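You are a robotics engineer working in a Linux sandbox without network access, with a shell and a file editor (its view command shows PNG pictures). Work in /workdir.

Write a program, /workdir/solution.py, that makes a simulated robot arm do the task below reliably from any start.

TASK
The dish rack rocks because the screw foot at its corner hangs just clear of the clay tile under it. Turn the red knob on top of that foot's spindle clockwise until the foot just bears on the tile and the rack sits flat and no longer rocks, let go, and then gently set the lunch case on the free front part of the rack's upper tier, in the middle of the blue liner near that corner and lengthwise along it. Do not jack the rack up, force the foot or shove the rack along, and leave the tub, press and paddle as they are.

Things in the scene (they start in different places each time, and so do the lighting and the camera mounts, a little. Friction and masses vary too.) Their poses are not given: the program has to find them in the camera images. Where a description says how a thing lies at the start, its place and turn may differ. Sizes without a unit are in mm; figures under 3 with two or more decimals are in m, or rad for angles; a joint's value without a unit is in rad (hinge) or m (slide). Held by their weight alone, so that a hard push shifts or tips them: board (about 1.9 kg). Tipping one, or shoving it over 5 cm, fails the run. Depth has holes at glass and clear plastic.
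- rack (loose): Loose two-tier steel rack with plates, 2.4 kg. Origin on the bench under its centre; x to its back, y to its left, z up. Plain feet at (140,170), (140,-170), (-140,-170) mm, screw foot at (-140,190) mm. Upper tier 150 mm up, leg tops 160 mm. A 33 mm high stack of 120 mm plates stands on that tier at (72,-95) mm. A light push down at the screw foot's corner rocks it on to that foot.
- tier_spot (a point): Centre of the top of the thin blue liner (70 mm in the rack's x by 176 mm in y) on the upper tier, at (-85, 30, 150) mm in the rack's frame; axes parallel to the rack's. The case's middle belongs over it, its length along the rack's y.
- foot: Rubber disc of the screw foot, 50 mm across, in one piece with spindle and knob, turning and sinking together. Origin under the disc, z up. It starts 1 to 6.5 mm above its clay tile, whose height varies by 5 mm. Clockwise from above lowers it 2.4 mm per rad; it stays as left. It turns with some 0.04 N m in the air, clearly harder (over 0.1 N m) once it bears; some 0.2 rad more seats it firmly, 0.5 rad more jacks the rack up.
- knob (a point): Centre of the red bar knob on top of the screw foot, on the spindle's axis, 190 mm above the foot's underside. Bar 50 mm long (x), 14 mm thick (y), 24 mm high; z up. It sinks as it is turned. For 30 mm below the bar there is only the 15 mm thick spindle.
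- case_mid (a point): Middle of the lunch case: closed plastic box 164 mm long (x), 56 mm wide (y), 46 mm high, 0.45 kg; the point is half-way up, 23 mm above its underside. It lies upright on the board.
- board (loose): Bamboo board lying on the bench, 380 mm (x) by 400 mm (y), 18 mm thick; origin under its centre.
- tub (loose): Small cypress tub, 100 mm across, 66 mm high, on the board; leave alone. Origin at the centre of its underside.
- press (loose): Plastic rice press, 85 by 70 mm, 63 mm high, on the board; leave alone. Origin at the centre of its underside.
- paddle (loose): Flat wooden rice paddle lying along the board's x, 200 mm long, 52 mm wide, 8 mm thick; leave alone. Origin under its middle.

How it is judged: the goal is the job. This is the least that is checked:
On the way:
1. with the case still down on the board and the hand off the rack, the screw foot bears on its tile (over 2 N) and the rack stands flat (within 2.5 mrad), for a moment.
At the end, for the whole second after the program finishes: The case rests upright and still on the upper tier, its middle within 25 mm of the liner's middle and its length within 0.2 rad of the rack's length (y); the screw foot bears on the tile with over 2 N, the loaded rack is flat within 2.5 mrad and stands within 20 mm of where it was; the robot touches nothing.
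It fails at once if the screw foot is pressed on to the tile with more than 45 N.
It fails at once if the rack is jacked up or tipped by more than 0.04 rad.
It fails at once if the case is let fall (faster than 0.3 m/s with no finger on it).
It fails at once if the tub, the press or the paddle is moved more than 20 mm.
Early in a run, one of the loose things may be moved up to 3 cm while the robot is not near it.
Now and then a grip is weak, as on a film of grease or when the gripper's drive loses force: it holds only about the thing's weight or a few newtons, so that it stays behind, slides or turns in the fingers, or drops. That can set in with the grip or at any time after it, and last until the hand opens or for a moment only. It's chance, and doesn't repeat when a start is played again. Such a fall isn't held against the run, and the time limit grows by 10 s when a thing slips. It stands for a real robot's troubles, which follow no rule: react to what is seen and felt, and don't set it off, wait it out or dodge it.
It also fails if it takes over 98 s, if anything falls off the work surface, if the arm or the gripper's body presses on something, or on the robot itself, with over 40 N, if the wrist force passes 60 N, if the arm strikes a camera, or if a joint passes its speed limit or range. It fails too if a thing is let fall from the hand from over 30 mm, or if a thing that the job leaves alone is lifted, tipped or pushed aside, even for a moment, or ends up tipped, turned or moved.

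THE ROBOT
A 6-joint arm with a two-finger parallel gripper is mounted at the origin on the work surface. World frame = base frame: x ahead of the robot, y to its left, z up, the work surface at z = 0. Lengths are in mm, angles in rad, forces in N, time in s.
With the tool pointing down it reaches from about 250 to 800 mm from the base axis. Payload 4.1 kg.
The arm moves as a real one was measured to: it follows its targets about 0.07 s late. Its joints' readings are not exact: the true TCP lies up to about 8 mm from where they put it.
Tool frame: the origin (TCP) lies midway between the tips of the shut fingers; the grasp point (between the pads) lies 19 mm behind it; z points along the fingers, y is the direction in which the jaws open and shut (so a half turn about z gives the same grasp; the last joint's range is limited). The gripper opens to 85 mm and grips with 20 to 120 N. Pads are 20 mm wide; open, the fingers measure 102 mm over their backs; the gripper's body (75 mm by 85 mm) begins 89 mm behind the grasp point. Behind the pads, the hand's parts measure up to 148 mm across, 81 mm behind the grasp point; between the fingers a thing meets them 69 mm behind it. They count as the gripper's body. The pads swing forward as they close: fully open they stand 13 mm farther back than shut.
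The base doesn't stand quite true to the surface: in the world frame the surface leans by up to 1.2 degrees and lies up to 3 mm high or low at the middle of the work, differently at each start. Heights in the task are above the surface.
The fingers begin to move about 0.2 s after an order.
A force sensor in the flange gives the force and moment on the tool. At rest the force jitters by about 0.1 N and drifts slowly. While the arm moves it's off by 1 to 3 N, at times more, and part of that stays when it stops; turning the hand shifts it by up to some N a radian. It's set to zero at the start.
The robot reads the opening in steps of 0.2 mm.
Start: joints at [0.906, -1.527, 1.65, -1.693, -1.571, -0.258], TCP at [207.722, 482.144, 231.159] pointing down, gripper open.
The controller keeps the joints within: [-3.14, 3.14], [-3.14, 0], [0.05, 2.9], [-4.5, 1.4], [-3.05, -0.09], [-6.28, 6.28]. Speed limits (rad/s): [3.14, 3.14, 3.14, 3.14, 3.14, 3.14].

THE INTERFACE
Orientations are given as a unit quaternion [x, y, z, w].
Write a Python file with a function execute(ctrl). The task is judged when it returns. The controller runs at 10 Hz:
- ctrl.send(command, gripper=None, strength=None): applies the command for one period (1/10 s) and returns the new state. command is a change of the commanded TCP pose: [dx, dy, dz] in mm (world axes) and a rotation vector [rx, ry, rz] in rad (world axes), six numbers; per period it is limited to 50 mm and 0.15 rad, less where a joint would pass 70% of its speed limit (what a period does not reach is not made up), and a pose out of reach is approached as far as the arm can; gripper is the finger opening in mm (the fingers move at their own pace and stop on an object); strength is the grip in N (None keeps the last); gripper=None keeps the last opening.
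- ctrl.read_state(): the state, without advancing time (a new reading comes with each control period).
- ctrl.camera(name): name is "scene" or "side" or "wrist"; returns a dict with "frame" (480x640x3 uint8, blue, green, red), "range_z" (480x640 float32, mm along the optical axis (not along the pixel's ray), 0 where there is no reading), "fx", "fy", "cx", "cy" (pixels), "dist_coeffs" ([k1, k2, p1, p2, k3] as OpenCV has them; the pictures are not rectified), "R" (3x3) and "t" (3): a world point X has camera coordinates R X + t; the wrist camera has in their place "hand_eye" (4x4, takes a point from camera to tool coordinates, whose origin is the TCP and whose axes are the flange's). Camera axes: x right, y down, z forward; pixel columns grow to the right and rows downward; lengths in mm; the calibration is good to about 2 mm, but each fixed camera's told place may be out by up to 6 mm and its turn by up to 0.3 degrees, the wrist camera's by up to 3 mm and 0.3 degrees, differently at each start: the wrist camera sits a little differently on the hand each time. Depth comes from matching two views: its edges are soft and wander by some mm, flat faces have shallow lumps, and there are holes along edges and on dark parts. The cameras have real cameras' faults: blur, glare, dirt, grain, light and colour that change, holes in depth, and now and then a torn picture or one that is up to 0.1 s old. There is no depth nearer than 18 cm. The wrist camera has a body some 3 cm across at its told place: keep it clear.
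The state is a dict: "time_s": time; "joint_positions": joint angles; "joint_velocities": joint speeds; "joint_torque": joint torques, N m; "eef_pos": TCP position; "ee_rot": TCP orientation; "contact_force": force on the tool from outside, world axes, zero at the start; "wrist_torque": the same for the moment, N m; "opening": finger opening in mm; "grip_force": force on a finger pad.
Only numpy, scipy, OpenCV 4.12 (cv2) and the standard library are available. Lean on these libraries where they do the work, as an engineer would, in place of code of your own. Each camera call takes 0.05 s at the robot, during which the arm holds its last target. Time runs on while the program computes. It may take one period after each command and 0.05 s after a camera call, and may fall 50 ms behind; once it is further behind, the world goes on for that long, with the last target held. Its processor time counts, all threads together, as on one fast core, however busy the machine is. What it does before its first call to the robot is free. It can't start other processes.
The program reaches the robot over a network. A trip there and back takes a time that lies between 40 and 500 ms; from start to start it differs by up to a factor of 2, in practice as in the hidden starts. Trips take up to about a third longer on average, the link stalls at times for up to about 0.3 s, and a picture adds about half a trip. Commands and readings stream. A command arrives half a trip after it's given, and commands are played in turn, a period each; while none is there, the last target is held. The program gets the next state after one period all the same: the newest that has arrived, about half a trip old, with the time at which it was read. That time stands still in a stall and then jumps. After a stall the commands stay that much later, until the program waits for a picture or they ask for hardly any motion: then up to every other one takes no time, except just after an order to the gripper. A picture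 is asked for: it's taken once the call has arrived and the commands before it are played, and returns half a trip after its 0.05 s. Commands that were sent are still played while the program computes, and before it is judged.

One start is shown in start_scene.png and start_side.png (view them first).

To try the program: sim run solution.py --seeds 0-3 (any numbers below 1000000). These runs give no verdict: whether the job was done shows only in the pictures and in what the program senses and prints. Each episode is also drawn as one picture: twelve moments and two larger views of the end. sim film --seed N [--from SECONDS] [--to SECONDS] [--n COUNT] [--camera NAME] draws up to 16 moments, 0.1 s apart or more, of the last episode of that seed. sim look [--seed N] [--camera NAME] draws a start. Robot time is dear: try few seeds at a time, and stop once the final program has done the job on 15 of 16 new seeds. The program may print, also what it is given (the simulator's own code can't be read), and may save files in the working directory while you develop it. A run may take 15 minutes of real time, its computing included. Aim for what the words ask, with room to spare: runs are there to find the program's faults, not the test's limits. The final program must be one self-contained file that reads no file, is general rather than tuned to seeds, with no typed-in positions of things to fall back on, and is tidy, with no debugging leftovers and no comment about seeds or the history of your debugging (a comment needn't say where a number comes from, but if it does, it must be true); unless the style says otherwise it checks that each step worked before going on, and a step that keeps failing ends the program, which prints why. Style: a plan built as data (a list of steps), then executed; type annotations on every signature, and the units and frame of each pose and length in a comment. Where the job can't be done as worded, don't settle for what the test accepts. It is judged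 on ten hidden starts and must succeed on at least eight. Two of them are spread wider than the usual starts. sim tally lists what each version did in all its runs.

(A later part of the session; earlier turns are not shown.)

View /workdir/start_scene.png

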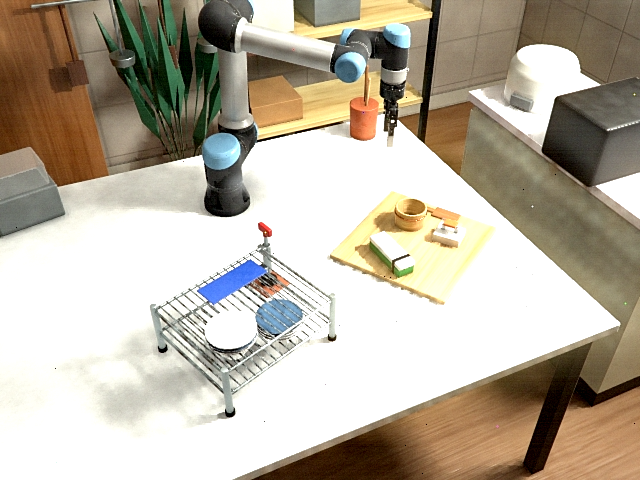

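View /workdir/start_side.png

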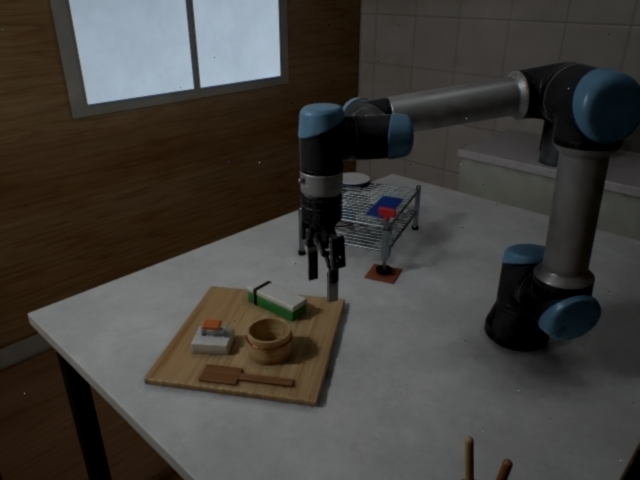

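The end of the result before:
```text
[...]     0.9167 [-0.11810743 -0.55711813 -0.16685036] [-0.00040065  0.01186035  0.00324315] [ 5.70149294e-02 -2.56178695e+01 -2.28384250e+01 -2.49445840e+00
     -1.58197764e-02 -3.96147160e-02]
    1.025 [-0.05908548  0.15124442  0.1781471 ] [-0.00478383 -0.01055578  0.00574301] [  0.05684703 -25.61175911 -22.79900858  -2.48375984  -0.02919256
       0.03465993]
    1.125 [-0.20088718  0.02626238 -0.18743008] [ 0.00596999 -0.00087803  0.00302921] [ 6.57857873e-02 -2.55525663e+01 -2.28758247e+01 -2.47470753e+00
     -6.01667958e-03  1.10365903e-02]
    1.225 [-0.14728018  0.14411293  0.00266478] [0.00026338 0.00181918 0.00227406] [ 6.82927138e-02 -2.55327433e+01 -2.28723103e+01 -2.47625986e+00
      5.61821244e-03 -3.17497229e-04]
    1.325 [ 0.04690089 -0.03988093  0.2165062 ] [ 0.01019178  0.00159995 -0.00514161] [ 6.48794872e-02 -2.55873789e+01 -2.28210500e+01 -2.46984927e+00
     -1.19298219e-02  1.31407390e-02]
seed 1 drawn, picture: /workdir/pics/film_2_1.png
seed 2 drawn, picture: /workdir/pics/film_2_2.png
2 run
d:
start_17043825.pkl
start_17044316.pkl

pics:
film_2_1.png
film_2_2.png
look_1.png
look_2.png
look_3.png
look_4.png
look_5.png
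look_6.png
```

```bash
cd /workdir; cat > v.py <<'E'
import pickle,glob,cv2,numpy as np
rows=[]
for f in sorted(glob.glob('d/start*')):
    o=pickle.load(open(f,'rb'))
    rows.append(np.hstack([o[n]['frame'] for n in('scene','side','wrist')]))
    rows.append(np.hstack([cv2.applyColorMap((o[n]['range_z']%256).astype(np.uint8),cv2.COLORMAP_JET)*(o[n]['range_z']>0)[...,None].astype(np.uint8) for n in('scene','side','wrist')]))
cv2.imwrite('m.png',np.vstack(rows))
E
python3 v.py
```

View /workdir/m.png

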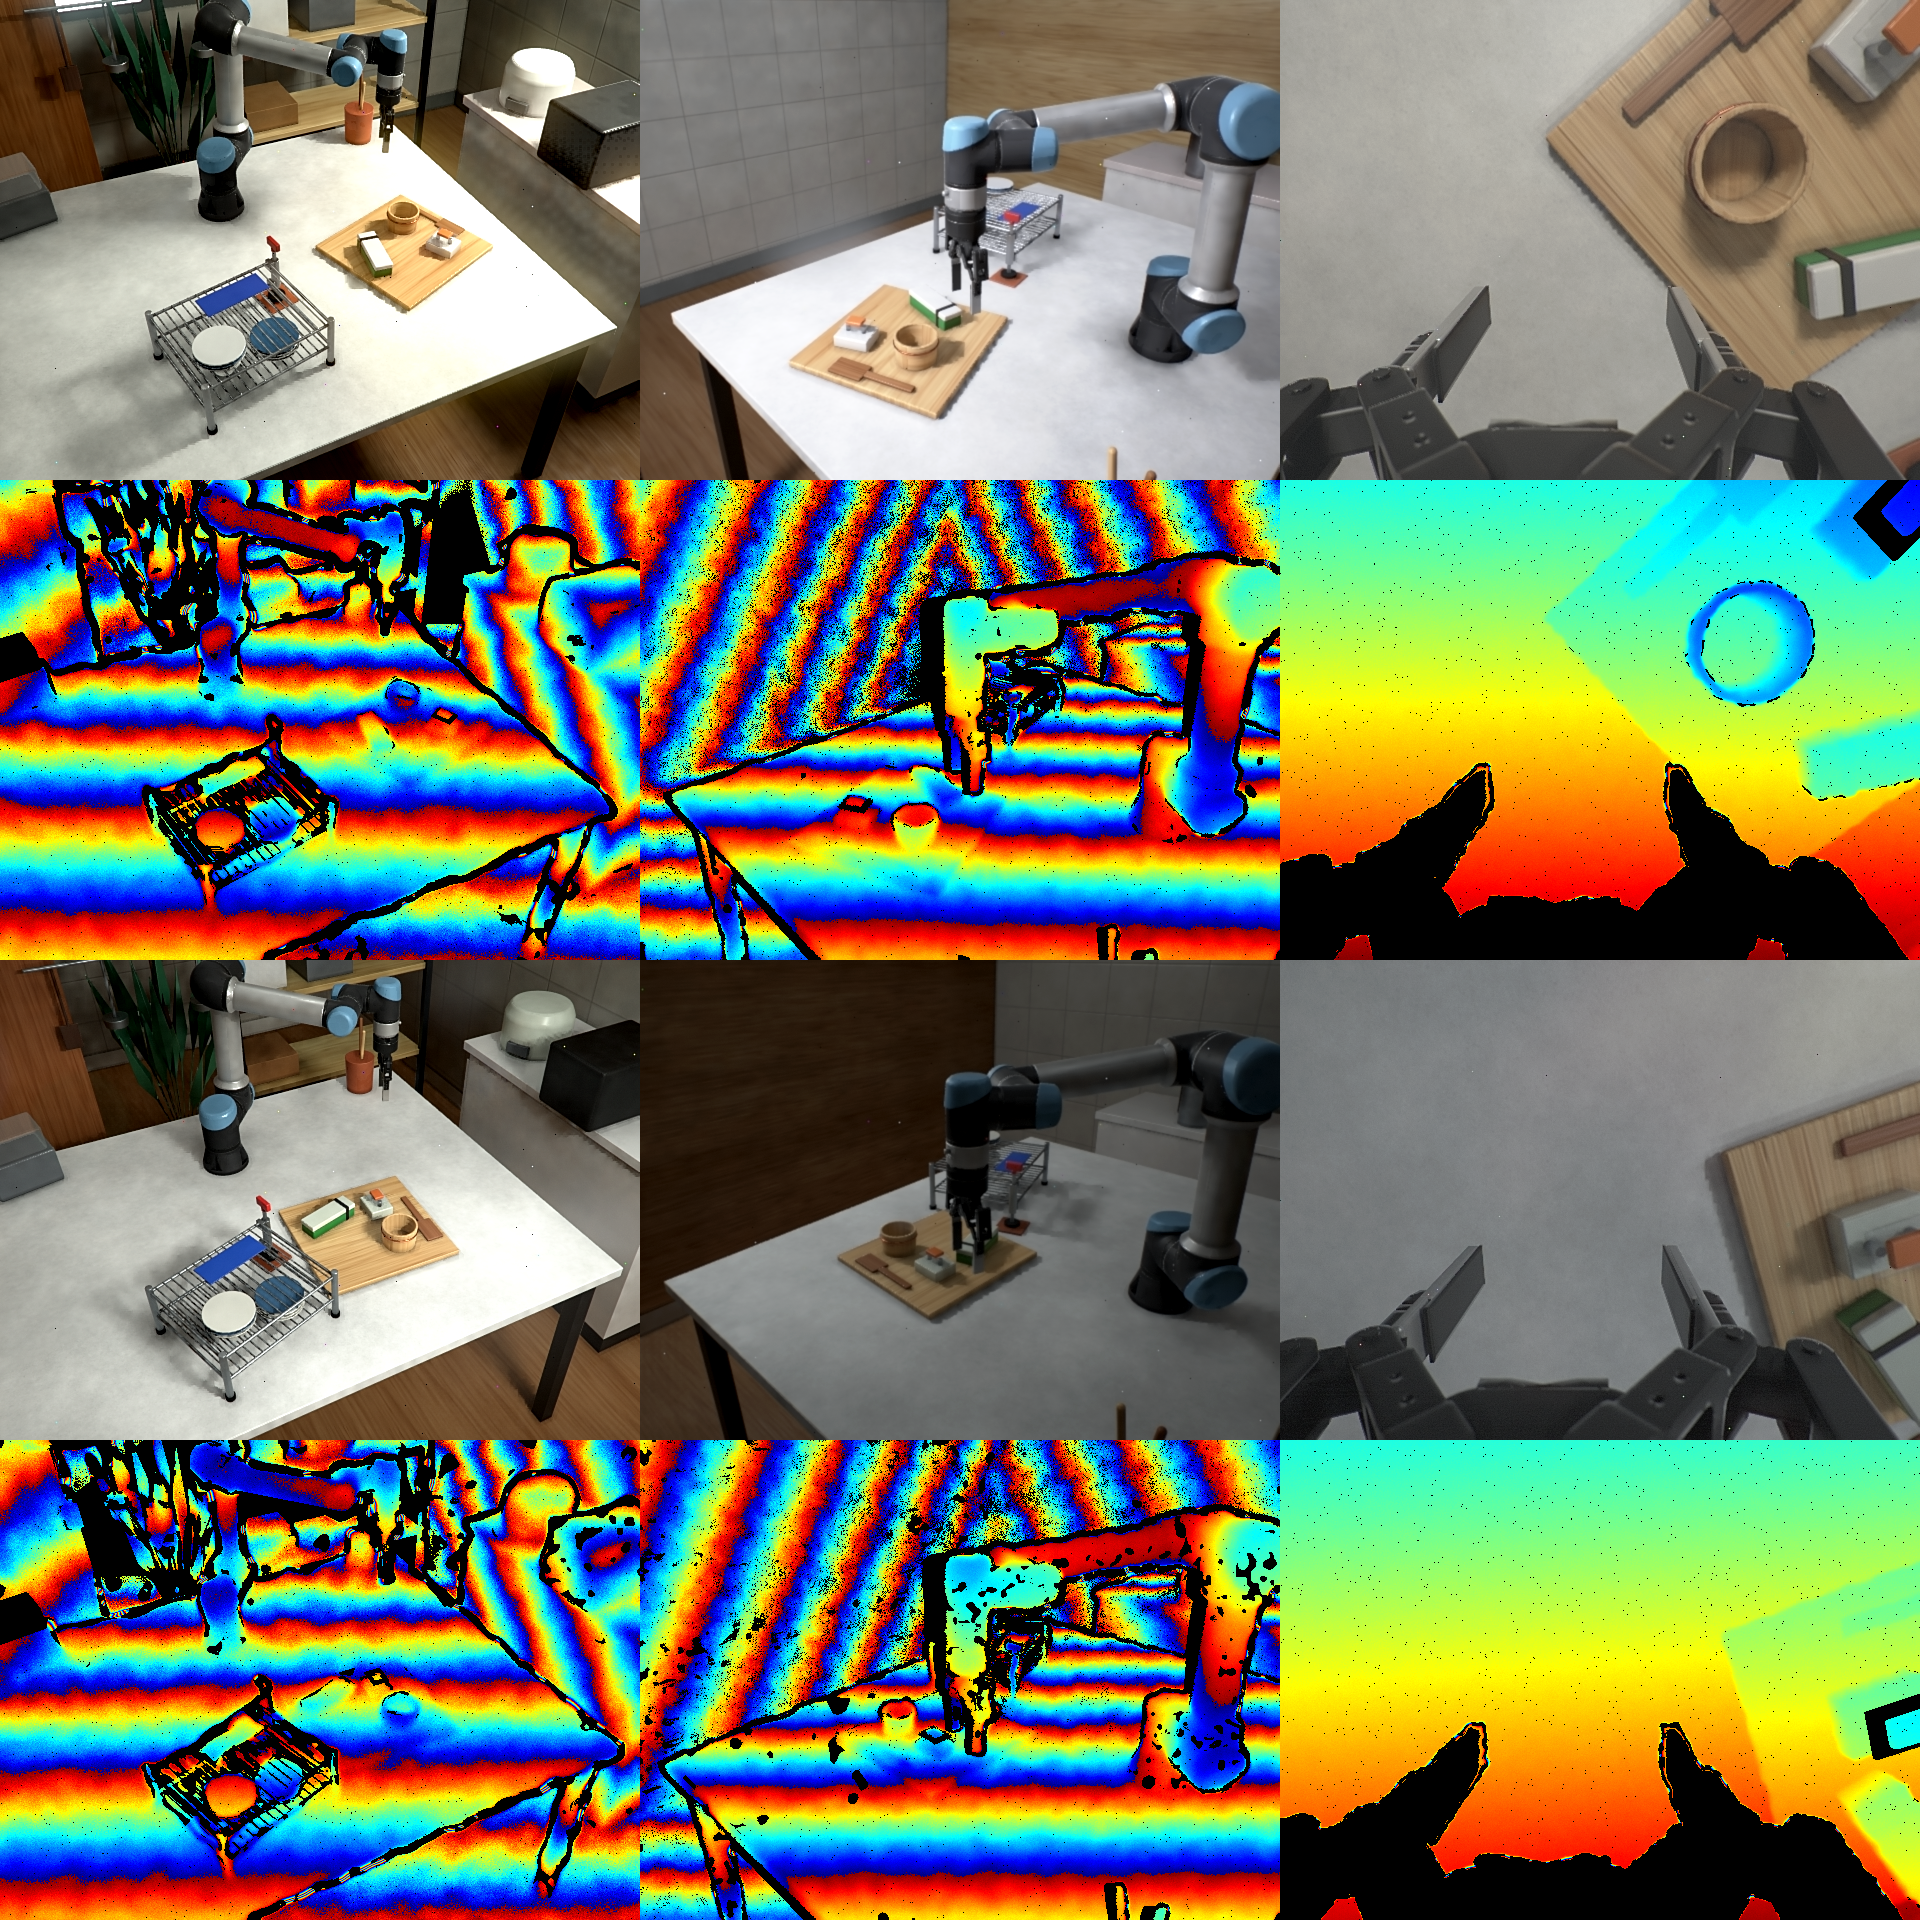

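```bash
cd /workdir; cat > lib.py <<'E'
import numpy as np, cv2, pickle, time
from scipy.spatial.transform import Rotation as Rot
class View:
    def __init__(s,cam,state=None):
        s.bgr=cam['frame']; s.depth=cam['range_z']
        s.K=np.array([[cam['fx'],0,cam['cx']],[0,cam['fy'],cam['cy']],[0,0,1.]]); s.dist=np.asarray(cam['dist_coeffs'],float)
        if 'hand_eye' in cam:
            Rt=Rot.from_quat(state['ee_rot']).as_matrix(); H=cam['hand_eye']
            s.R=Rt@H[:3,:3]; s.o=Rt@H[:3,3]+state['eef_pos']
        else:
            s.R=cam['R'].T; s.o=-s.R@cam['t']
        uv=np.mgrid[0:480,0:640][::-1].reshape(2,-1).T.astype(np.float32)
        key=(cam['fx'],)
        if key not in RAYS:
            n=cv2.undistortPoints(uv[:,None],s.K,s.dist)[:,0]; RAYS[key]=np.c_[n,np.ones(len(n))].astype(np.float32).reshape(480,640,3)
        s.rays=RAYS[key]@s.R.T.astype(np.float32)
        s.P=s.rays*s.depth[...,None]+s.o.astype(np.float32)
        s.ok=s.depth>0
        s.hsv=cv2.cvtColor(cv2.GaussianBlur(s.bgr,(3,3),0),cv2.COLOR_BGR2HSV)
    def on(s,mask,z):
        r=s.rays[mask]; return s.o+r*((z-s.o[2])/r[:,2])[:,None]
RAYS={}
def blobs(m,amin):
    n,l,st,_=cv2.connectedComponentsWithStats(m.astype(np.uint8))
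    return [l==i for i in np.argsort(-st[:,4]) if i>0 and st[i,4]>=amin]
def red(v):
    h,s,V=np.moveaxis(v.hsv,2,0); return ((h<5)|(h>170))&(s>140)&(V>40)
def blue(v):
    h,s,V=np.moveaxis(v.hsv,2,0); return (h>106)&(h<128)&(s>140)&(V>30)
def green(v):
    h,s,V=np.moveaxis(v.hsv,2,0); return (h>45)&(h<85)&(s>90)&(V>25)
def axis(p):
    c=p[:,:2].mean(0); w,V=np.linalg.eigh(np.cov(p[:,:2].T)); return c,np.arctan2(V[1,1],V[0,1]),np.sqrt(12*w[::-1])
def coarse(v):
    P=v.P; r=np.hypot(P[...,0],P[...,1]); inw=v.ok&(r>200)&(r<950)&(P[...,0]>0)
    m=blobs(blue(v)&inw&(abs(P[...,2]-150)<35),100)[0]
    lin=axis(v.P[m]); 
    best=None
    for b in blobs(red(v),15):
        p=v.on(b,200).mean(0); d=abs(np.linalg.norm(p[:2]-lin[0])-169)
        if best is None or d<best[0]: best=(d,p)
    g=blobs(green(v)&inw&(P[...,2]>0)&(P[...,2]<90),10)[0]
    return lin,best,v.P[g].mean(0)
def tool(yaw,n=(0,0,1)):
    a=np.cross([0,0,1],n); return Rot.from_rotvec(a)*Rot.from_euler('z',yaw)*Rot.from_euler('x',np.pi)
class Arm:
    def __init__(s,c):
        s.c=c; s.s=c.read_state(); s.p=s.s['eef_pos'].copy(); s.R=Rot.from_quat(s.s['ee_rot']); x=s.R.apply([1,0,0]); s.yaw=np.arctan2(x[1],x[0]); s.n=np.array([0,0,1.]); s.log=[]; s.tag=''; s.pics=[]
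    def step(s,p=None,yaw=None,g=None,st=None):
        p=s.p if p is None else np.array(p,float); yaw=s.yaw if yaw is None else yaw
        R=tool(yaw,s.n); s.s=s.c.send(list(p-s.p)+list((R*s.R.inv()).as_rotvec()),g,st)
        s.p,s.R,s.yaw=p,R,yaw; s.log.append(dict(s.s,cp=p.copy(),cy=yaw,tag=s.tag)); return s.s
    def move(s,p=None,yaw=None,v=300,w=1.3,g=None):
        p0,y0=s.p.copy(),s.yaw; p=p0 if p is None else np.array(p,float); yaw=y0 if yaw is None else yaw
        n=int(max(3,np.ceil(15.7*max(np.linalg.norm(p-p0)/v,abs(yaw-y0)/w))))
        for i in range(1,n+1):
            u=(1-np.cos(np.pi*i/n))/2; s.step(p0+u*(p-p0),y0+u*(yaw-y0),g if i==1 else None)
    def hold(s,n,g=None,st=None):
        return [s.step(g=g if i==0 else None,st=st if i==0 else None) for i in range(n)]
    def look(s,name='wrist'):
        if name=='wrist': s.hold(4)
        cam=s.c.camera(name); s.step(); s.pics.append((s.tag,cam,s.s)); return View(cam,s.s)
    def dump(s,name):
        pickle.dump((s.log,s.pics),open(f'd/{name}_{int(time.time()*1000)%10**8}.pkl','wb'))
def plane(v):
    P=v.P[::6,::6][v.ok[::6,::6]].astype(float); P=P[abs(P[:,2])<25]; m=abs(P[:,2]-np.percentile(P[:,2],30))<10
    A=np.c_[P[:,:2],np.ones(len(P))]
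    for t in (6,4,3,2,2):
        c=np.linalg.lstsq(A[m],P[m,2],rcond=None)[0]; m=abs(A@c-P[:,2])<t
    return c
def knob(v):
    b=blobs(red(v)&(~v.ok|(v.P[...,2]>150)),300)[0]
    z=np.percentile(v.P[b&v.ok][:,2],70); return axis(v.on(b,z-6)),z
E
cat > p1.py <<'E'
import sys; sys.path.insert(0,'/workdir')
from lib import *
np.set_printoptions(precision=3,suppress=True,linewidth=200)
def execute(ctrl):
    a=Arm(ctrl)
    try: go(a)
    finally: a.dump('p1')
def go(a):
    lin,k,g=coarse(a.look('scene')); print(lin,k,g); k=k[1]
    a.tag='case'; a.move([g[0],g[1],260],0.5); a.look()
    a.tag='k0'; a.move([k[0],k[1],290],0.5); v=a.look(); (c,y,e),z=knob(v); print(c,y,e,z,plane(v))
    y=(y+np.pi/2+0.0)%np.pi-np.pi  # -pi..0 shifted
    y=(y-np.pi/2+np.pi)%np.pi-np.pi
    a.tag='k1'; a.move([*c,z+50],y); v=a.look(); (c1,y1,e),z1=knob(v); p1=plane(v); print(c1,y1,e,z1,p1)
    a.tag='k2'; a.move(None,y+np.pi); v=a.look(); (c2,y2,e),z2=knob(v); p2=plane(v); print(c2,y2,e,z2,p2,y)
    c=(c1+c2)/2; z=(z1+z2)/2; p=(p1+p2)/2; a.n=np.array([-p[0],-p[1],1]); top=np.array([*c,z])
    y=y+np.pi+((y2-y+np.pi/2)%np.pi-np.pi/2)
    a.tag='air'; a.move(top+a.n*15,y,g=35); a.hold(5)
    for i in range(30): a.step(yaw=a.yaw-0.03)
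    a.hold(5); a.move(None,y); 
    a.tag='down'; a.move(top-a.n*18,v=60); a.look(); 
    a.tag='tare'; F0=np.mean([s['contact_force'] for s in a.hold(5)],0); T0=np.mean([s['wrist_torque'] for s in a.hold(5)],0)
    a.tag='grip'; a.hold(15,0,25); a.look()
    a.tag='turn'; n=0
    for i in range(130):
        s=a.step(a.p-a.n*2.4*0.025,a.yaw-0.025); F=s['contact_force']-F0; T=s['wrist_torque']-T0
        n=n+1 if T[2]>0.13 else 0
        if n>=2 or np.linalg.norm(F)>15: break
    a.tag='stop'; a.hold(8); a.tag='open'; a.hold(10,35); a.look(); a.move(a.p+a.n*70); a.look()
    a.tag='lin'; a.move([*lin[0],290],lin[1]); a.look()
E
cat > show.py <<'E'
import pickle,sys,numpy as np,cv2
from scipy.spatial.transform import Rotation as Rot
np.set_printoptions(precision=2,suppress=True,linewidth=200,floatmode='fixed',sign=' ')
log,pics=pickle.load(open(sys.argv[1],'rb'))
tags=sys.argv[2].split(',') if len(sys.argv)>2 else []
for s in log:
    if s['tag'] in tags or tags==['all']:
        x=Rot.from_quat(s['ee_rot']).apply([1,0,0]); y=np.arctan2(x[1],x[0]); y=s['cy']+(y-s['cy']+np.pi)%(2*np.pi)-np.pi
        print(f"{s['tag']:6}{s['time_s']:6.2f} cy{s['cy']:6.3f} y{y:6.3f} z{s['eef_pos'][2]:6.1f}",s['eef_pos']-s['cp'],'F',s['contact_force'],'T',s['wrist_torque'][:2],f"{s['wrist_torque'][2]:6.3f} o{s['opening']:5.1f} g{s['grip_force']:5.1f}")
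I=[cv2.putText(p[1]['frame'].copy(),p[0],(5,25),0,.8,(0,255,255),2) for p in pics]
while len(I)%3: I.append(I[0]*0)
cv2.imwrite('m.png',np.vstack([np.hstack(I[i:i+3]) for i in range(0,len(I),3)]))
E
python3 -c "
from lib import *
import glob
for f in glob.glob('d/start*'):
    o=pickle.load(open(f,'rb')); v=View(o['scene']); print(coarse(v),plane(View(o['wrist'],o['s'])))
" && sim run p1.py --seeds 1 && python3 show.py d/p1_* k2,air,down,tare,grip,turn,stop,open
```

View /workdir/m.png

```text
Traceback (most recent call last):
  File "<string>", line 5, in <module>
    o=pickle.load(open(f,'rb')); v=View(o['scene']); print(coarse(v),plane(View(o['wrist'],o['s'])))
                                                           ~~~~~~^^^
  File "/workdir/lib.py", line 42, in coarse
    g=blobs(green(v)&inw&(P[...,2]>0)&(P[...,2]<90),10)[0]
      ~~~~~~~~~~~~~~~~~~~~~~~~~~~~~~~~~~~~~~~~~~~~~~~~~^^^
IndexError: list index out of range
```

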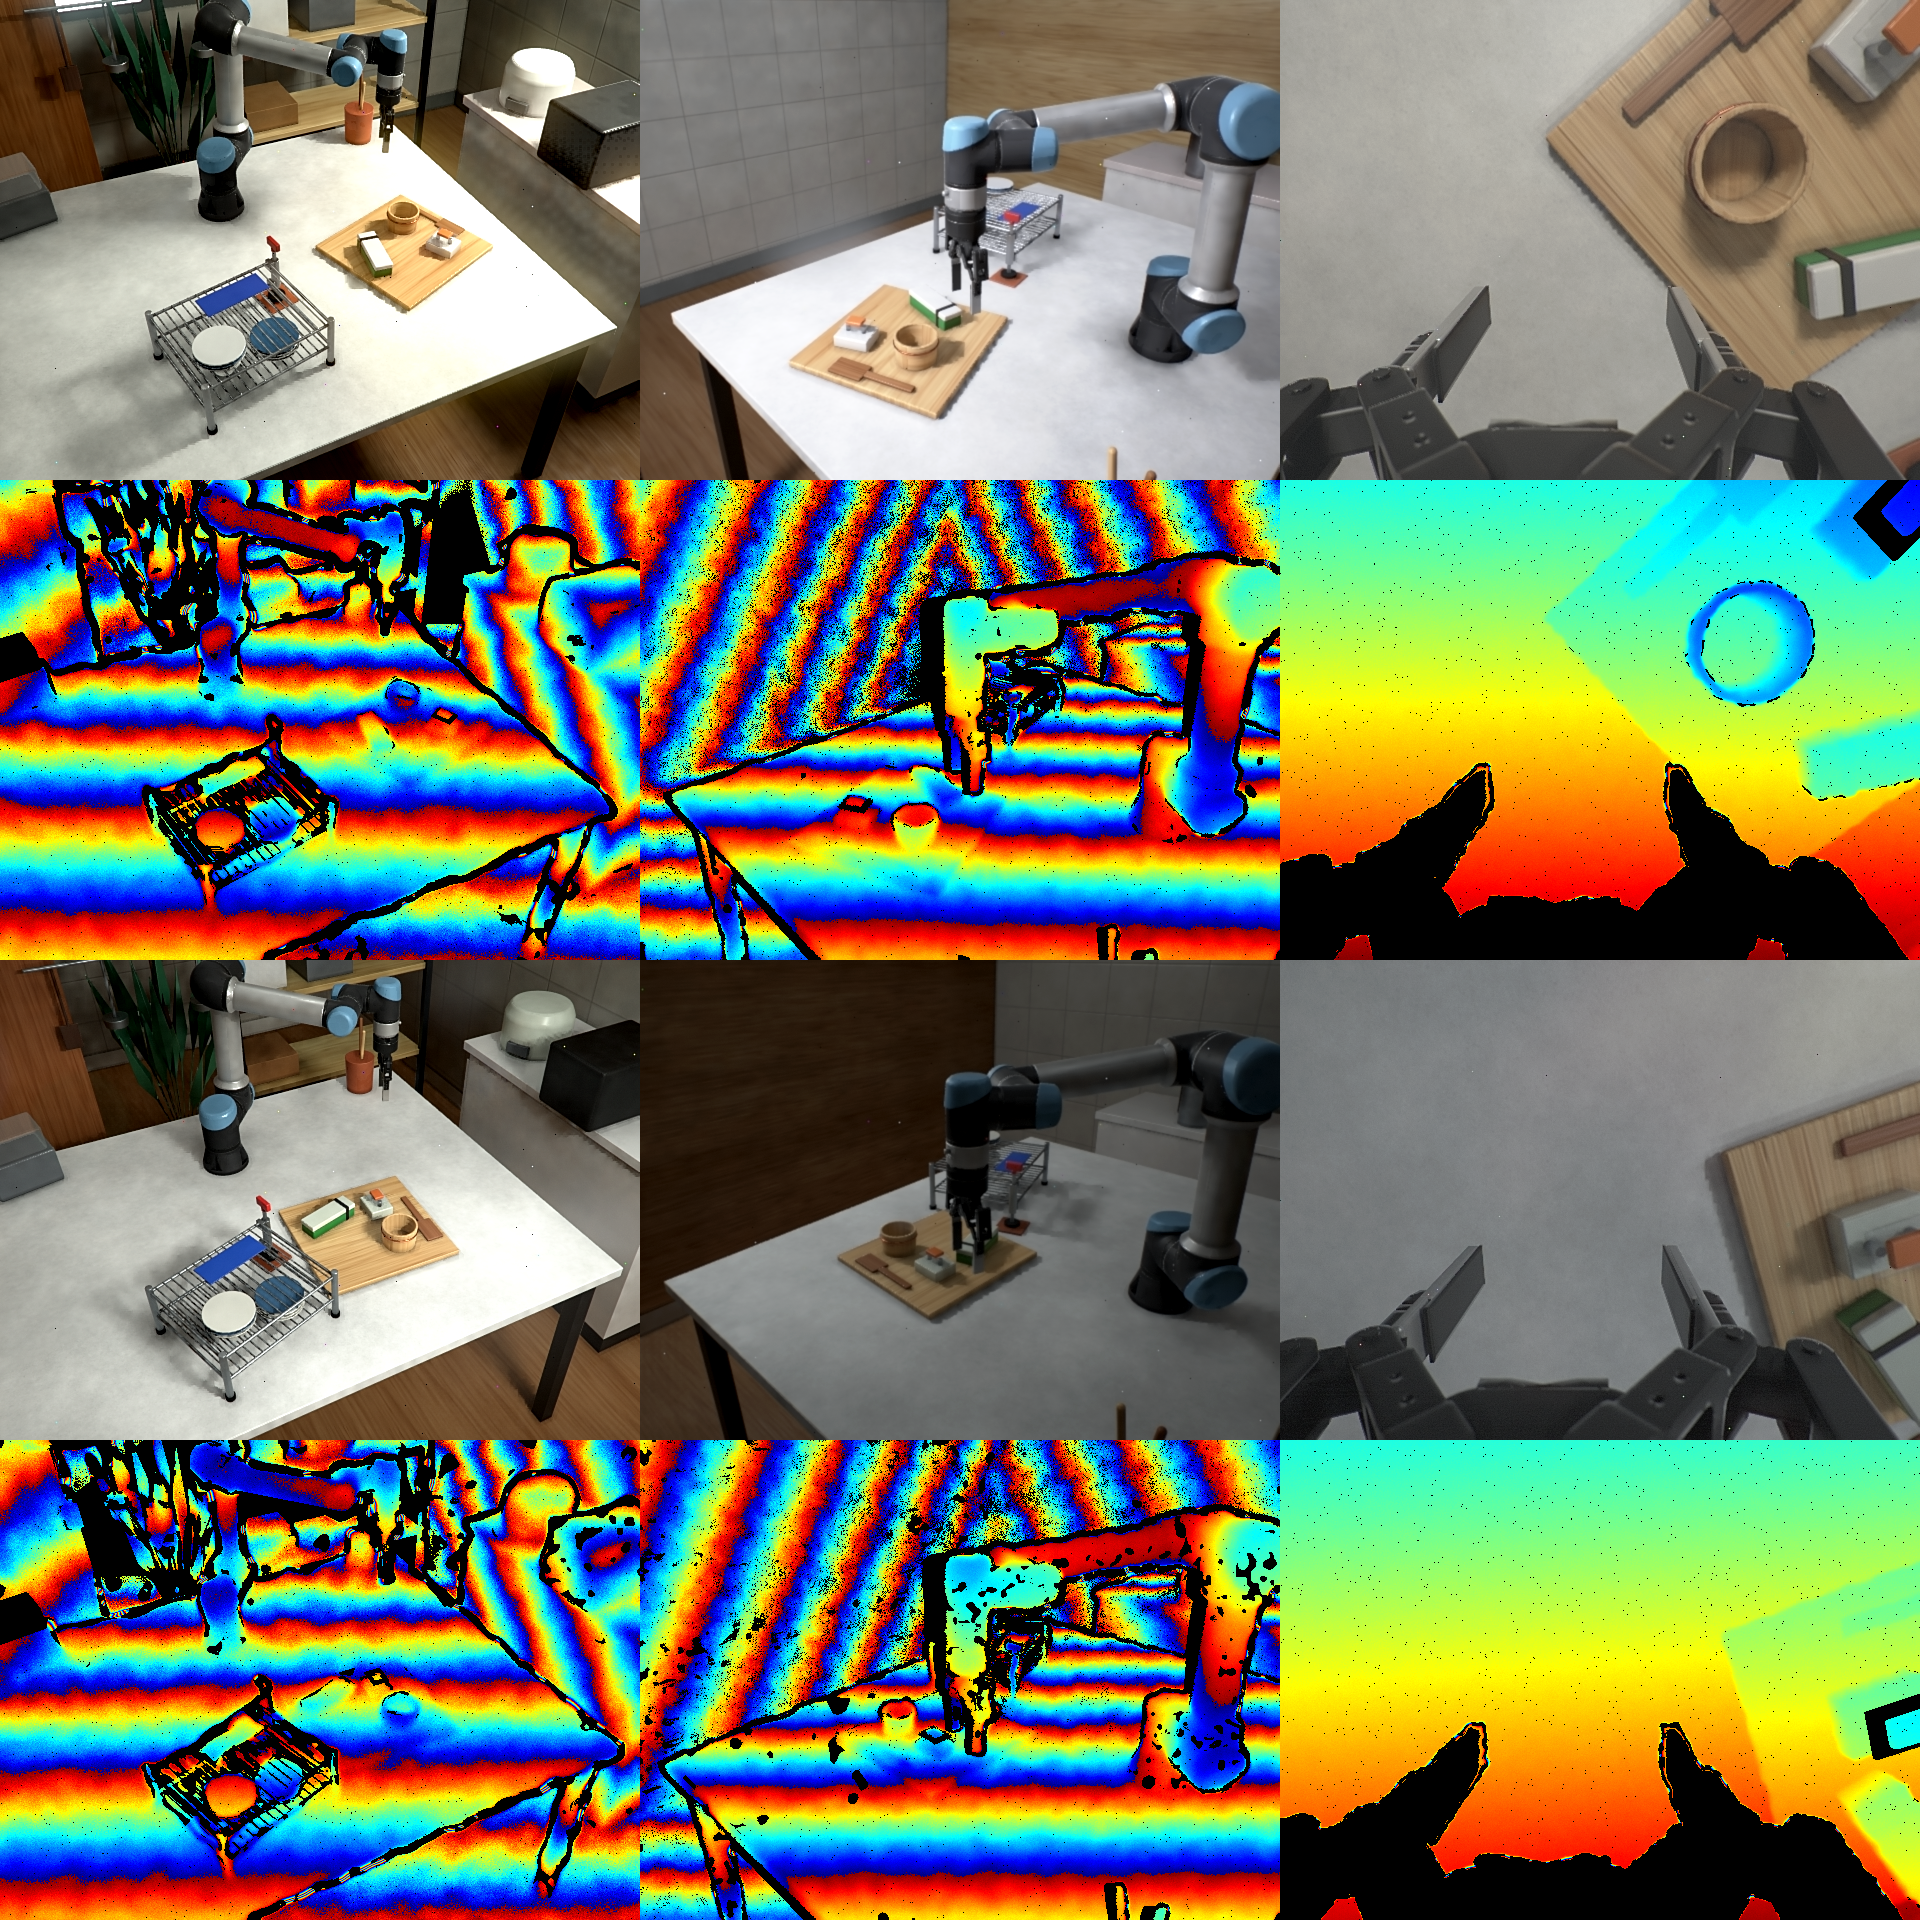

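```bash
cd /workdir; python3 -c "
from lib import *
import glob
np.set_printoptions(precision=3,suppress=True,linewidth=200)
I=[]
for f in sorted(glob.glob('d/start*')):
    o=pickle.load(open(f,'rb')); v=View(o['scene']); print(plane(v),plane(View(o['side'])),plane(View(o['wrist'],o['s'])))
    I.append(cv2.resize(v.bgr[190:310,230:470],None,fx=4,fy=4,interpolation=0))
    if len(I)==1: print(v.hsv[266:280,382],v.P[266:280,382])
cv2.imwrite('m.png',np.hstack(I))
"
```

View /workdir/m.png

```text
[ 0.002  0.009 -6.406] [ 0.006  0.015 -4.063] [ 0.011  0.025 -1.978]
[[ 20  29 219]
 [ 20  54 181]
 [ 21  72 156]
 [ 25 102 123]
 [ 29 158  87]
 [ 33 201  80]
 [ 33 211  81]
 [ 32 225  76]
 [ 30 240  69]
 [ 26 235  76]
 [ 22 178 116]
 [ 19 137 177]
 [ 18 128 213]
 [ 17 132 223]] [[526.936 317.49   56.007]
 [529.386 316.264  54.56 ]
 [527.435 317.811  48.683]
 [528.865 317.228  46.201]
 [533.372 314.705  46.837]
 [537.6   312.356  47.207]
 [534.695 314.508  40.316]
 [527.087 319.633  28.581]
 [535.111 314.887  32.837]
 [539.945 312.154  33.848]
 [540.689 312.004  30.653]
 [540.849 312.225  26.847]
 [546.947 308.689  29.206]
 [551.34  306.23   29.815]]
[-0.01  -0.001 -8.074] [-0.017 -0.001  9.278] [-0.013  0.011 10.341]
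```

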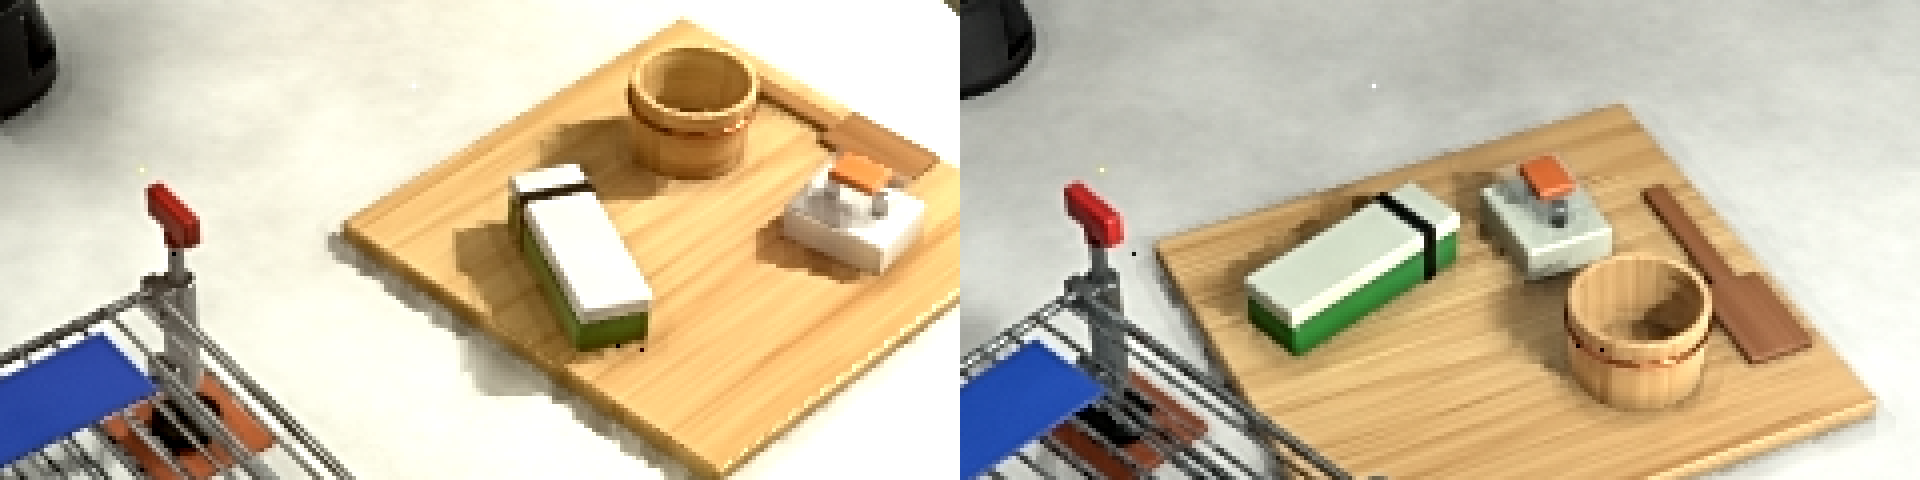

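```bash
cd /workdir; python3 - <<'E'
s=open('lib.py').read()
s=s.replace("g=blobs(green(v)&inw&(P[...,2]>0)&(P[...,2]<90),10)[0]","h,S,V=np.moveaxis(v.hsv,2,0); g=blobs((h>8)&(h<30)&(S>70)&inw&(P[...,2]>-5)&(P[...,2]<45),10)[0]")
open('lib.py','w').write(s)
E
sed -i 's/a.move(\[g\[0\],g\[1\],260\],0.5)/a.move([g[0],g[1],300],0.5)/' p1.py
python3 -c "
from lib import *
import glob
for f in glob.glob('d/start*'):
    o=pickle.load(open(f,'rb')); v=View(o['scene']); print(coarse(v))
" && sim run p1.py --seeds 1 && python3 show.py d/p1_* k2,air,down,tare,grip,turn,stop,open
```

```text
((array([ 554.8665, -138.8188], dtype=float32), np.float64(1.7714531433741336), array([166.93801482,  65.67505029])), (np.float64(5.724135558586056), array([463.24561006,   9.95664341, 200.        ])), array([474.93216 , 421.544   ,  23.120129], dtype=float32))
((array([ 591.8861, -169.4349], dtype=float32), np.float64(1.9119066898035122), array([162.71029105,  59.82856983])), (np.float64(16.526519515191637), array([504.69698022, -44.35006209, 200.        ])), array([560.6585  , 239.14111 ,   8.088726], dtype=float32))
seed 1: stopped at 5.54 s: the program stopped with an error, or used up its computing time (5.54 s)
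  peaks (forces smoothed over 0.04 s; joint_speed as a share of its limit): {'wrist_N': 0.89, 'joint_speed': 0.17}
  printed:
    Traceback (most recent call last):
      File "/workdir/p1.py", line 6, in execute
        try: go(a)
             ~~^^^
      File "/workdir/p1.py", line 11, in go
        a.tag='k0'; a.move([k[0],k[1],290],0.5); v=a.look(); (c,y,e),z=knob(v); print(c,y,e,z,plane(v))
                                                                       ~~~~^^^
      File "/workdir/lib.py", line 72, in knob
        b=blobs(red(v)&(~v.ok|(v.P[...,2]>150)),300)[0]
          ~~~~~~~~~~~~~~~~~~~~~~~~~~~~~~~~~~~~~~~~~~^^^
    IndexError: list index out of range
    (array([ 591.886, -169.435], dtype=float32), np.float64(1.9119066898035122), array([162.71 ,  59.829])) (np.float64(16.526519515191637), array([504.697, -44.35 , 200.   ])) [560.659 239.141   8.089]
seed 1 drawn, picture: /workdir/pics/film_3_1.png
1 run
```

```bash
cd /workdir; python3 show.py d/p1_* case,k0; python3 -c "
from lib import *
import glob
log,pics=pickle.load(open(glob.glob('d/p1_*')[0],'rb'))
m=cv2.imread('m.png')
D=[]
for t,c,s in pics:
    v=View(c,s); D.append(cv2.applyColorMap(np.clip(v.P[...,2]+20,0,255).astype(np.uint8),2)*v.ok[...,None].astype(np.uint8))
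cv2.imwrite('m.png',np.vstack([m,np.hstack(D)]))
print(v.hsv[190:290:5,305])
"
```

View /workdir/m.png

```text
case    0.33 cy 1.161 y 1.164 z 231.2 [-1.64  1.13 -0.31] F [ 0.11 -0.25 -0.25] T [ 0.00 -0.02]  0.007 o 85.3 g  0.0
case    0.42 cy 1.152 y 1.163 z 231.3 [-5.99  4.12 -1.17] F [-0.34  0.42  0.06] T [ 0.02  0.02]  0.007 o 85.3 g  0.0
case    0.53 cy 1.137 y 1.157 z 231.8 [-11.04   7.58  -2.16] F [-1.27  1.13  0.29] T [ 0.02  0.03]  0.007 o 85.3 g  0.0
case    0.62 cy 1.116 y 1.147 z 232.9 [-16.64  11.44  -3.25] F [-0.24  1.09 -0.34] T [ 0.03  0.03]  0.005 o 85.3 g  0.0
case    0.72 cy 1.090 y 1.130 z 234.7 [-21.54  14.85  -4.21] F [-0.87  0.24 -2.04] T [ 0.03  0.05]  0.008 o 85.3 g  0.0
case    0.83 cy 1.059 y 1.106 z 237.2 [-24.90  17.20  -4.85] F [-1.14  0.40  0.19] T [ 0.02  0.02] -0.007 o 85.3 g  0.0
case    0.93 cy 1.023 y 1.078 z 240.1 [-28.68  19.85  -5.59] F [-1.58  0.63 -0.57] T [ 0.01  0.01]  0.018 o 85.3 g  0.0
case    1.02 cy 0.985 y 1.051 z 242.9 [-34.99  24.23  -6.82] F [-0.61 -0.48  0.59] T [ 0.03  0.03] -0.001 o 85.3 g  0.0
case    1.13 cy 0.943 y 1.008 z 247.3 [-34.58  24.01  -6.73] F [-1.76  0.44 -0.42] T [ 0.03  0.00]  0.003 o 85.3 g  0.0
case    1.23 cy 0.900 y 0.969 z 251.5 [-36.60  25.44  -7.12] F [-1.45  0.56 -0.15] T [ 0.02  0.02]  0.007 o 85.3 g  0.0
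case    1.33 cy 0.855 y 0.926 z 255.9 [-37.93  26.39  -7.38] F [-0.12 -0.11  0.81] T [ 0.01  0.01] -0.004 o 85.3 g  0.0
case    1.43 cy 0.809 y 0.882 z 260.4 [-38.56  26.85  -7.53] F [ 1.24  1.39 -1.70] T [ 0.00 -0.00]  0.014 o 85.3 g  0.0
case    1.52 cy 0.764 y 0.841 z 264.7 [-40.49  28.18  -7.87] F [-1.02 -0.10  0.40] T [-0.01 -0.01]  0.021 o 85.3 g  0.0
case    1.62 cy 0.721 y 0.796 z 269.4 [-39.67  27.61  -7.70] F [-2.23  0.71 -0.79] T [-0.01 -0.01]  0.017 o 85.3 g  0.0
case    1.73 cy 0.679 y 0.747 z 274.4 [-36.18  25.19  -7.02] F [-1.85  0.42 -0.53] T [ 0.01 -0.00]  0.012 o 85.3 g  0.0
case    1.82 cy 0.641 y 0.708 z 278.5 [-35.85  24.93  -6.95] F [-1.50  0.50  1.44] T [-0.01 -0.02]  0.020 o 85.3 g  0.0
case    1.93 cy 0.605 y 0.667 z 282.7 [-32.92  22.87  -6.39] F [-1.04 -0.58  0.57] T [-0.01 -0.01]  0.016 o 85.3 g  0.0
case    2.03 cy 0.574 y 0.627 z 286.9 [-27.79  19.30  -5.41] F [-2.01  0.20 -0.07] T [-0.01 -0.02]  0.005 o 85.3 g  0.0
case    2.13 cy 0.548 y 0.593 z 290.3 [-23.88  16.57  -4.67] F [-3.60  0.94 -0.29] T [-0.01 -0.02]  0.010 o 85.3 g  0.0
case    2.23 cy 0.527 y 0.567 z 293.1 [-20.71  14.34  -4.07] F [-0.34  0.44 -0.00] T [-0.02 -0.03]  0.011 o 85.3 g  0.0
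case    2.33 cy 0.512 y 0.542 z 295.6 [-15.75  10.88  -3.13] F [-2.17 -0.61  0.30] T [-0.04 -0.03] -0.001 o 85.3 g  0.0
case    2.43 cy 0.503 y 0.522 z 297.7 [-9.80  6.75 -1.99] F [-3.21 -1.29 -0.05] T [-0.04 -0.02]  0.007 o 85.3 g  0.0
case    2.52 cy 0.500 y 0.510 z 299.0 [-5.07  3.46 -1.01] F [-2.74 -0.11  0.44] T [-0.05 -0.03]  0.015 o 85.3 g  0.0
case    2.63 cy 0.500 y 0.502 z 299.7 [-0.99  0.64 -0.28] F [-2.55 -0.51  0.10] T [-0.03 -0.02]  0.009 o 85.3 g  0.0
case    2.73 cy 0.500 y 0.500 z 299.9 [ 0.03 -0.04 -0.08] F [-2.75 -0.81 -0.42] T [-0.02 -0.02]  0.001 o 85.3 g  0.0
case    2.83 cy 0.500 y 0.500 z 300.0 [ 0.03 -0.03 -0.03] F [-2.71 -0.23 -0.24] T [-0.02  0.00]  0.011 o 85.3 g  0.0
case    2.92 cy 0.500 y 0.500 z 300.0 [ 0.01 -0.01 -0.01] F [-3.11 -0.18 -0.09] T [-0.02  0.01]  0.001 o 85.3 g  0.0
case    3.22 cy 0.500 y 0.500 z 300.0 [ 0.00  0.00  0.01] F [-2.84 -0.18 -0.04] T [-0.02  0.01]  0.003 o 85.3 g  0.0
k0      3.33 cy 0.500 y 0.500 z 300.0 [ 0.54  2.72  0.10] F [-3.00 -0.25 -0.04] T [-0.00  0.01]  0.004 o 85.3 g  0.0
k0      3.42 cy 0.500 y 0.500 z 299.9 [ 1.82  9.28  0.30] F [-2.34  0.30  0.05] T [ 0.00 -0.00]  0.016 o 85.3 g  0.0
k0      3.52 cy 0.500 y 0.500 z 299.7 [  3.41  17.35   0.53] F [-3.32  0.15 -0.10] T [ 0.01 -0.00]  0.008 o 85.3 g  0.0
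k0      3.62 cy 0.500 y 0.500 z 299.3 [  4.86  24.55   0.80] F [-1.93 -0.32 -1.00] T [ 0.01 -0.01]  0.002 o 85.3 g  0.0
k0      3.73 cy 0.500 y 0.500 z 298.8 [  6.12  30.68   1.05] F [-1.46  0.60 -0.96] T [ 0.03 -0.02]  0.008 o 85.3 g  0.0
k0      3.83 cy 0.500 y 0.500 z 298.2 [  7.17  35.81   1.25] F [-2.05 -0.43 -0.76] T [ 0.01 -0.02]  0.007 o 85.3 g  0.0
k0      3.91 cy 0.500 y 0.500 z 297.5 [  8.73  43.49   1.55] F [-3.82 -0.08 -0.29] T [ 0.01 -0.01] -0.004 o 85.3 g  0.0
k0      4.01 cy 0.500 y 0.500 z 296.7 [  9.27  45.99   1.67] F [-3.12  0.69 -1.20] T [-0.01 -0.02]  0.001 o 85.3 g  0.0
k0      4.12 cy 0.500 y 0.500 z 295.6 [  8.54  42.14   1.55] F [-2.68 -0.99  0.11] T [-0.03 -0.02] -0.003 o 85.3 g  0.0
k0      4.22 cy 0.500 y 0.500 z 294.7 [  8.79  43.39   1.60] F [-2.31 -1.18  0.03] T [-0.04 -0.01] -0.006 o 85.3 g  0.0
k0      4.32 cy 0.500 y 0.500 z 293.7 [  8.24  40.67   1.50] F [-1.44 -0.99 -0.29] T [-0.03 -0.01]  0.009 o 85.3 g  0.0
k0      4.42 cy 0.500 y 0.500 z 292.7 [  6.96  34.34   1.26] F [-2.39 -1.90  1.12] T [-0.05 -0.01] -0.008 o 85.3 g  0.0
k0      4.52 cy 0.500 y 0.500 z 292.0 [  6.22  30.72   1.13] F [-1.61 -0.17  0.51] T [-0.06 -0.00]  0.002 o 85.3 g  0.0
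k0      4.62 cy 0.500 y 0.500 z 291.2 [  4.52  22.36   0.82] F [-1.11 -0.88  0.21] T [-0.05 -0.01]  0.016 o 85.3 g  0.0
k0      4.72 cy 0.500 y 0.500 z 290.7 [  3.26  16.06   0.62] F [-2.07 -0.90 -0.08] T [-0.06 -0.00]  0.002 o 85.3 g  0.0
k0      4.80 cy 0.500 y 0.500 z 290.3 [ 1.85  9.13  0.33] F [-2.21 -0.56  0.45] T [-0.09  0.00]  0.017 o 85.3 g  0.0
k0      4.92 cy 0.500 y 0.500 z 290.1 [ 0.35  1.67  0.05] F [-2.54 -0.72 -0.33] T [-0.07  0.01]  0.006 o 85.3 g  0.0
k0      5.03 cy 0.500 y 0.500 z 290.0 [-0.00 -0.05 -0.00] F [-2.54 -0.79  0.00] T [-0.05 -0.00] -0.006 o 85.3 g  0.0
k0      5.12 cy 0.500 y 0.500 z 290.0 [-0.00 -0.05  0.01] F [-2.20 -0.59  0.25] T [-0.03 -0.01] -0.010 o 85.3 g  0.0
k0      5.22 cy 0.500 y 0.500 z 290.0 [ 0.00 -0.01  0.01] F [-2.47 -0.54  0.18] T [-0.03 -0.01]  0.013 o 85.3 g  0.0
k0      5.50 cy 0.500 y 0.500 z 290.0 [ 0.00  0.00  0.00] F [-2.28 -0.71  0.09] T [-0.02  0.00]  0.007 o 85.3 g  0.0
[[  8 102 107]
 [  5  47  70]
 [160  14  53]
 [170  15  51]
 [  0   7  72]
 [170   9  88]
 [167  18 102]
 [178  88 168]
 [179 118 177]
 [179 138 148]
 [179 130 147]
 [179 123 139]
 [178 112 121]
 [178  75 112]
 [176  28 135]
 [170   6 132]
 [100   6 123]
 [102  11 120]
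 [102  11 120]
 [ 98   9 120]]
```

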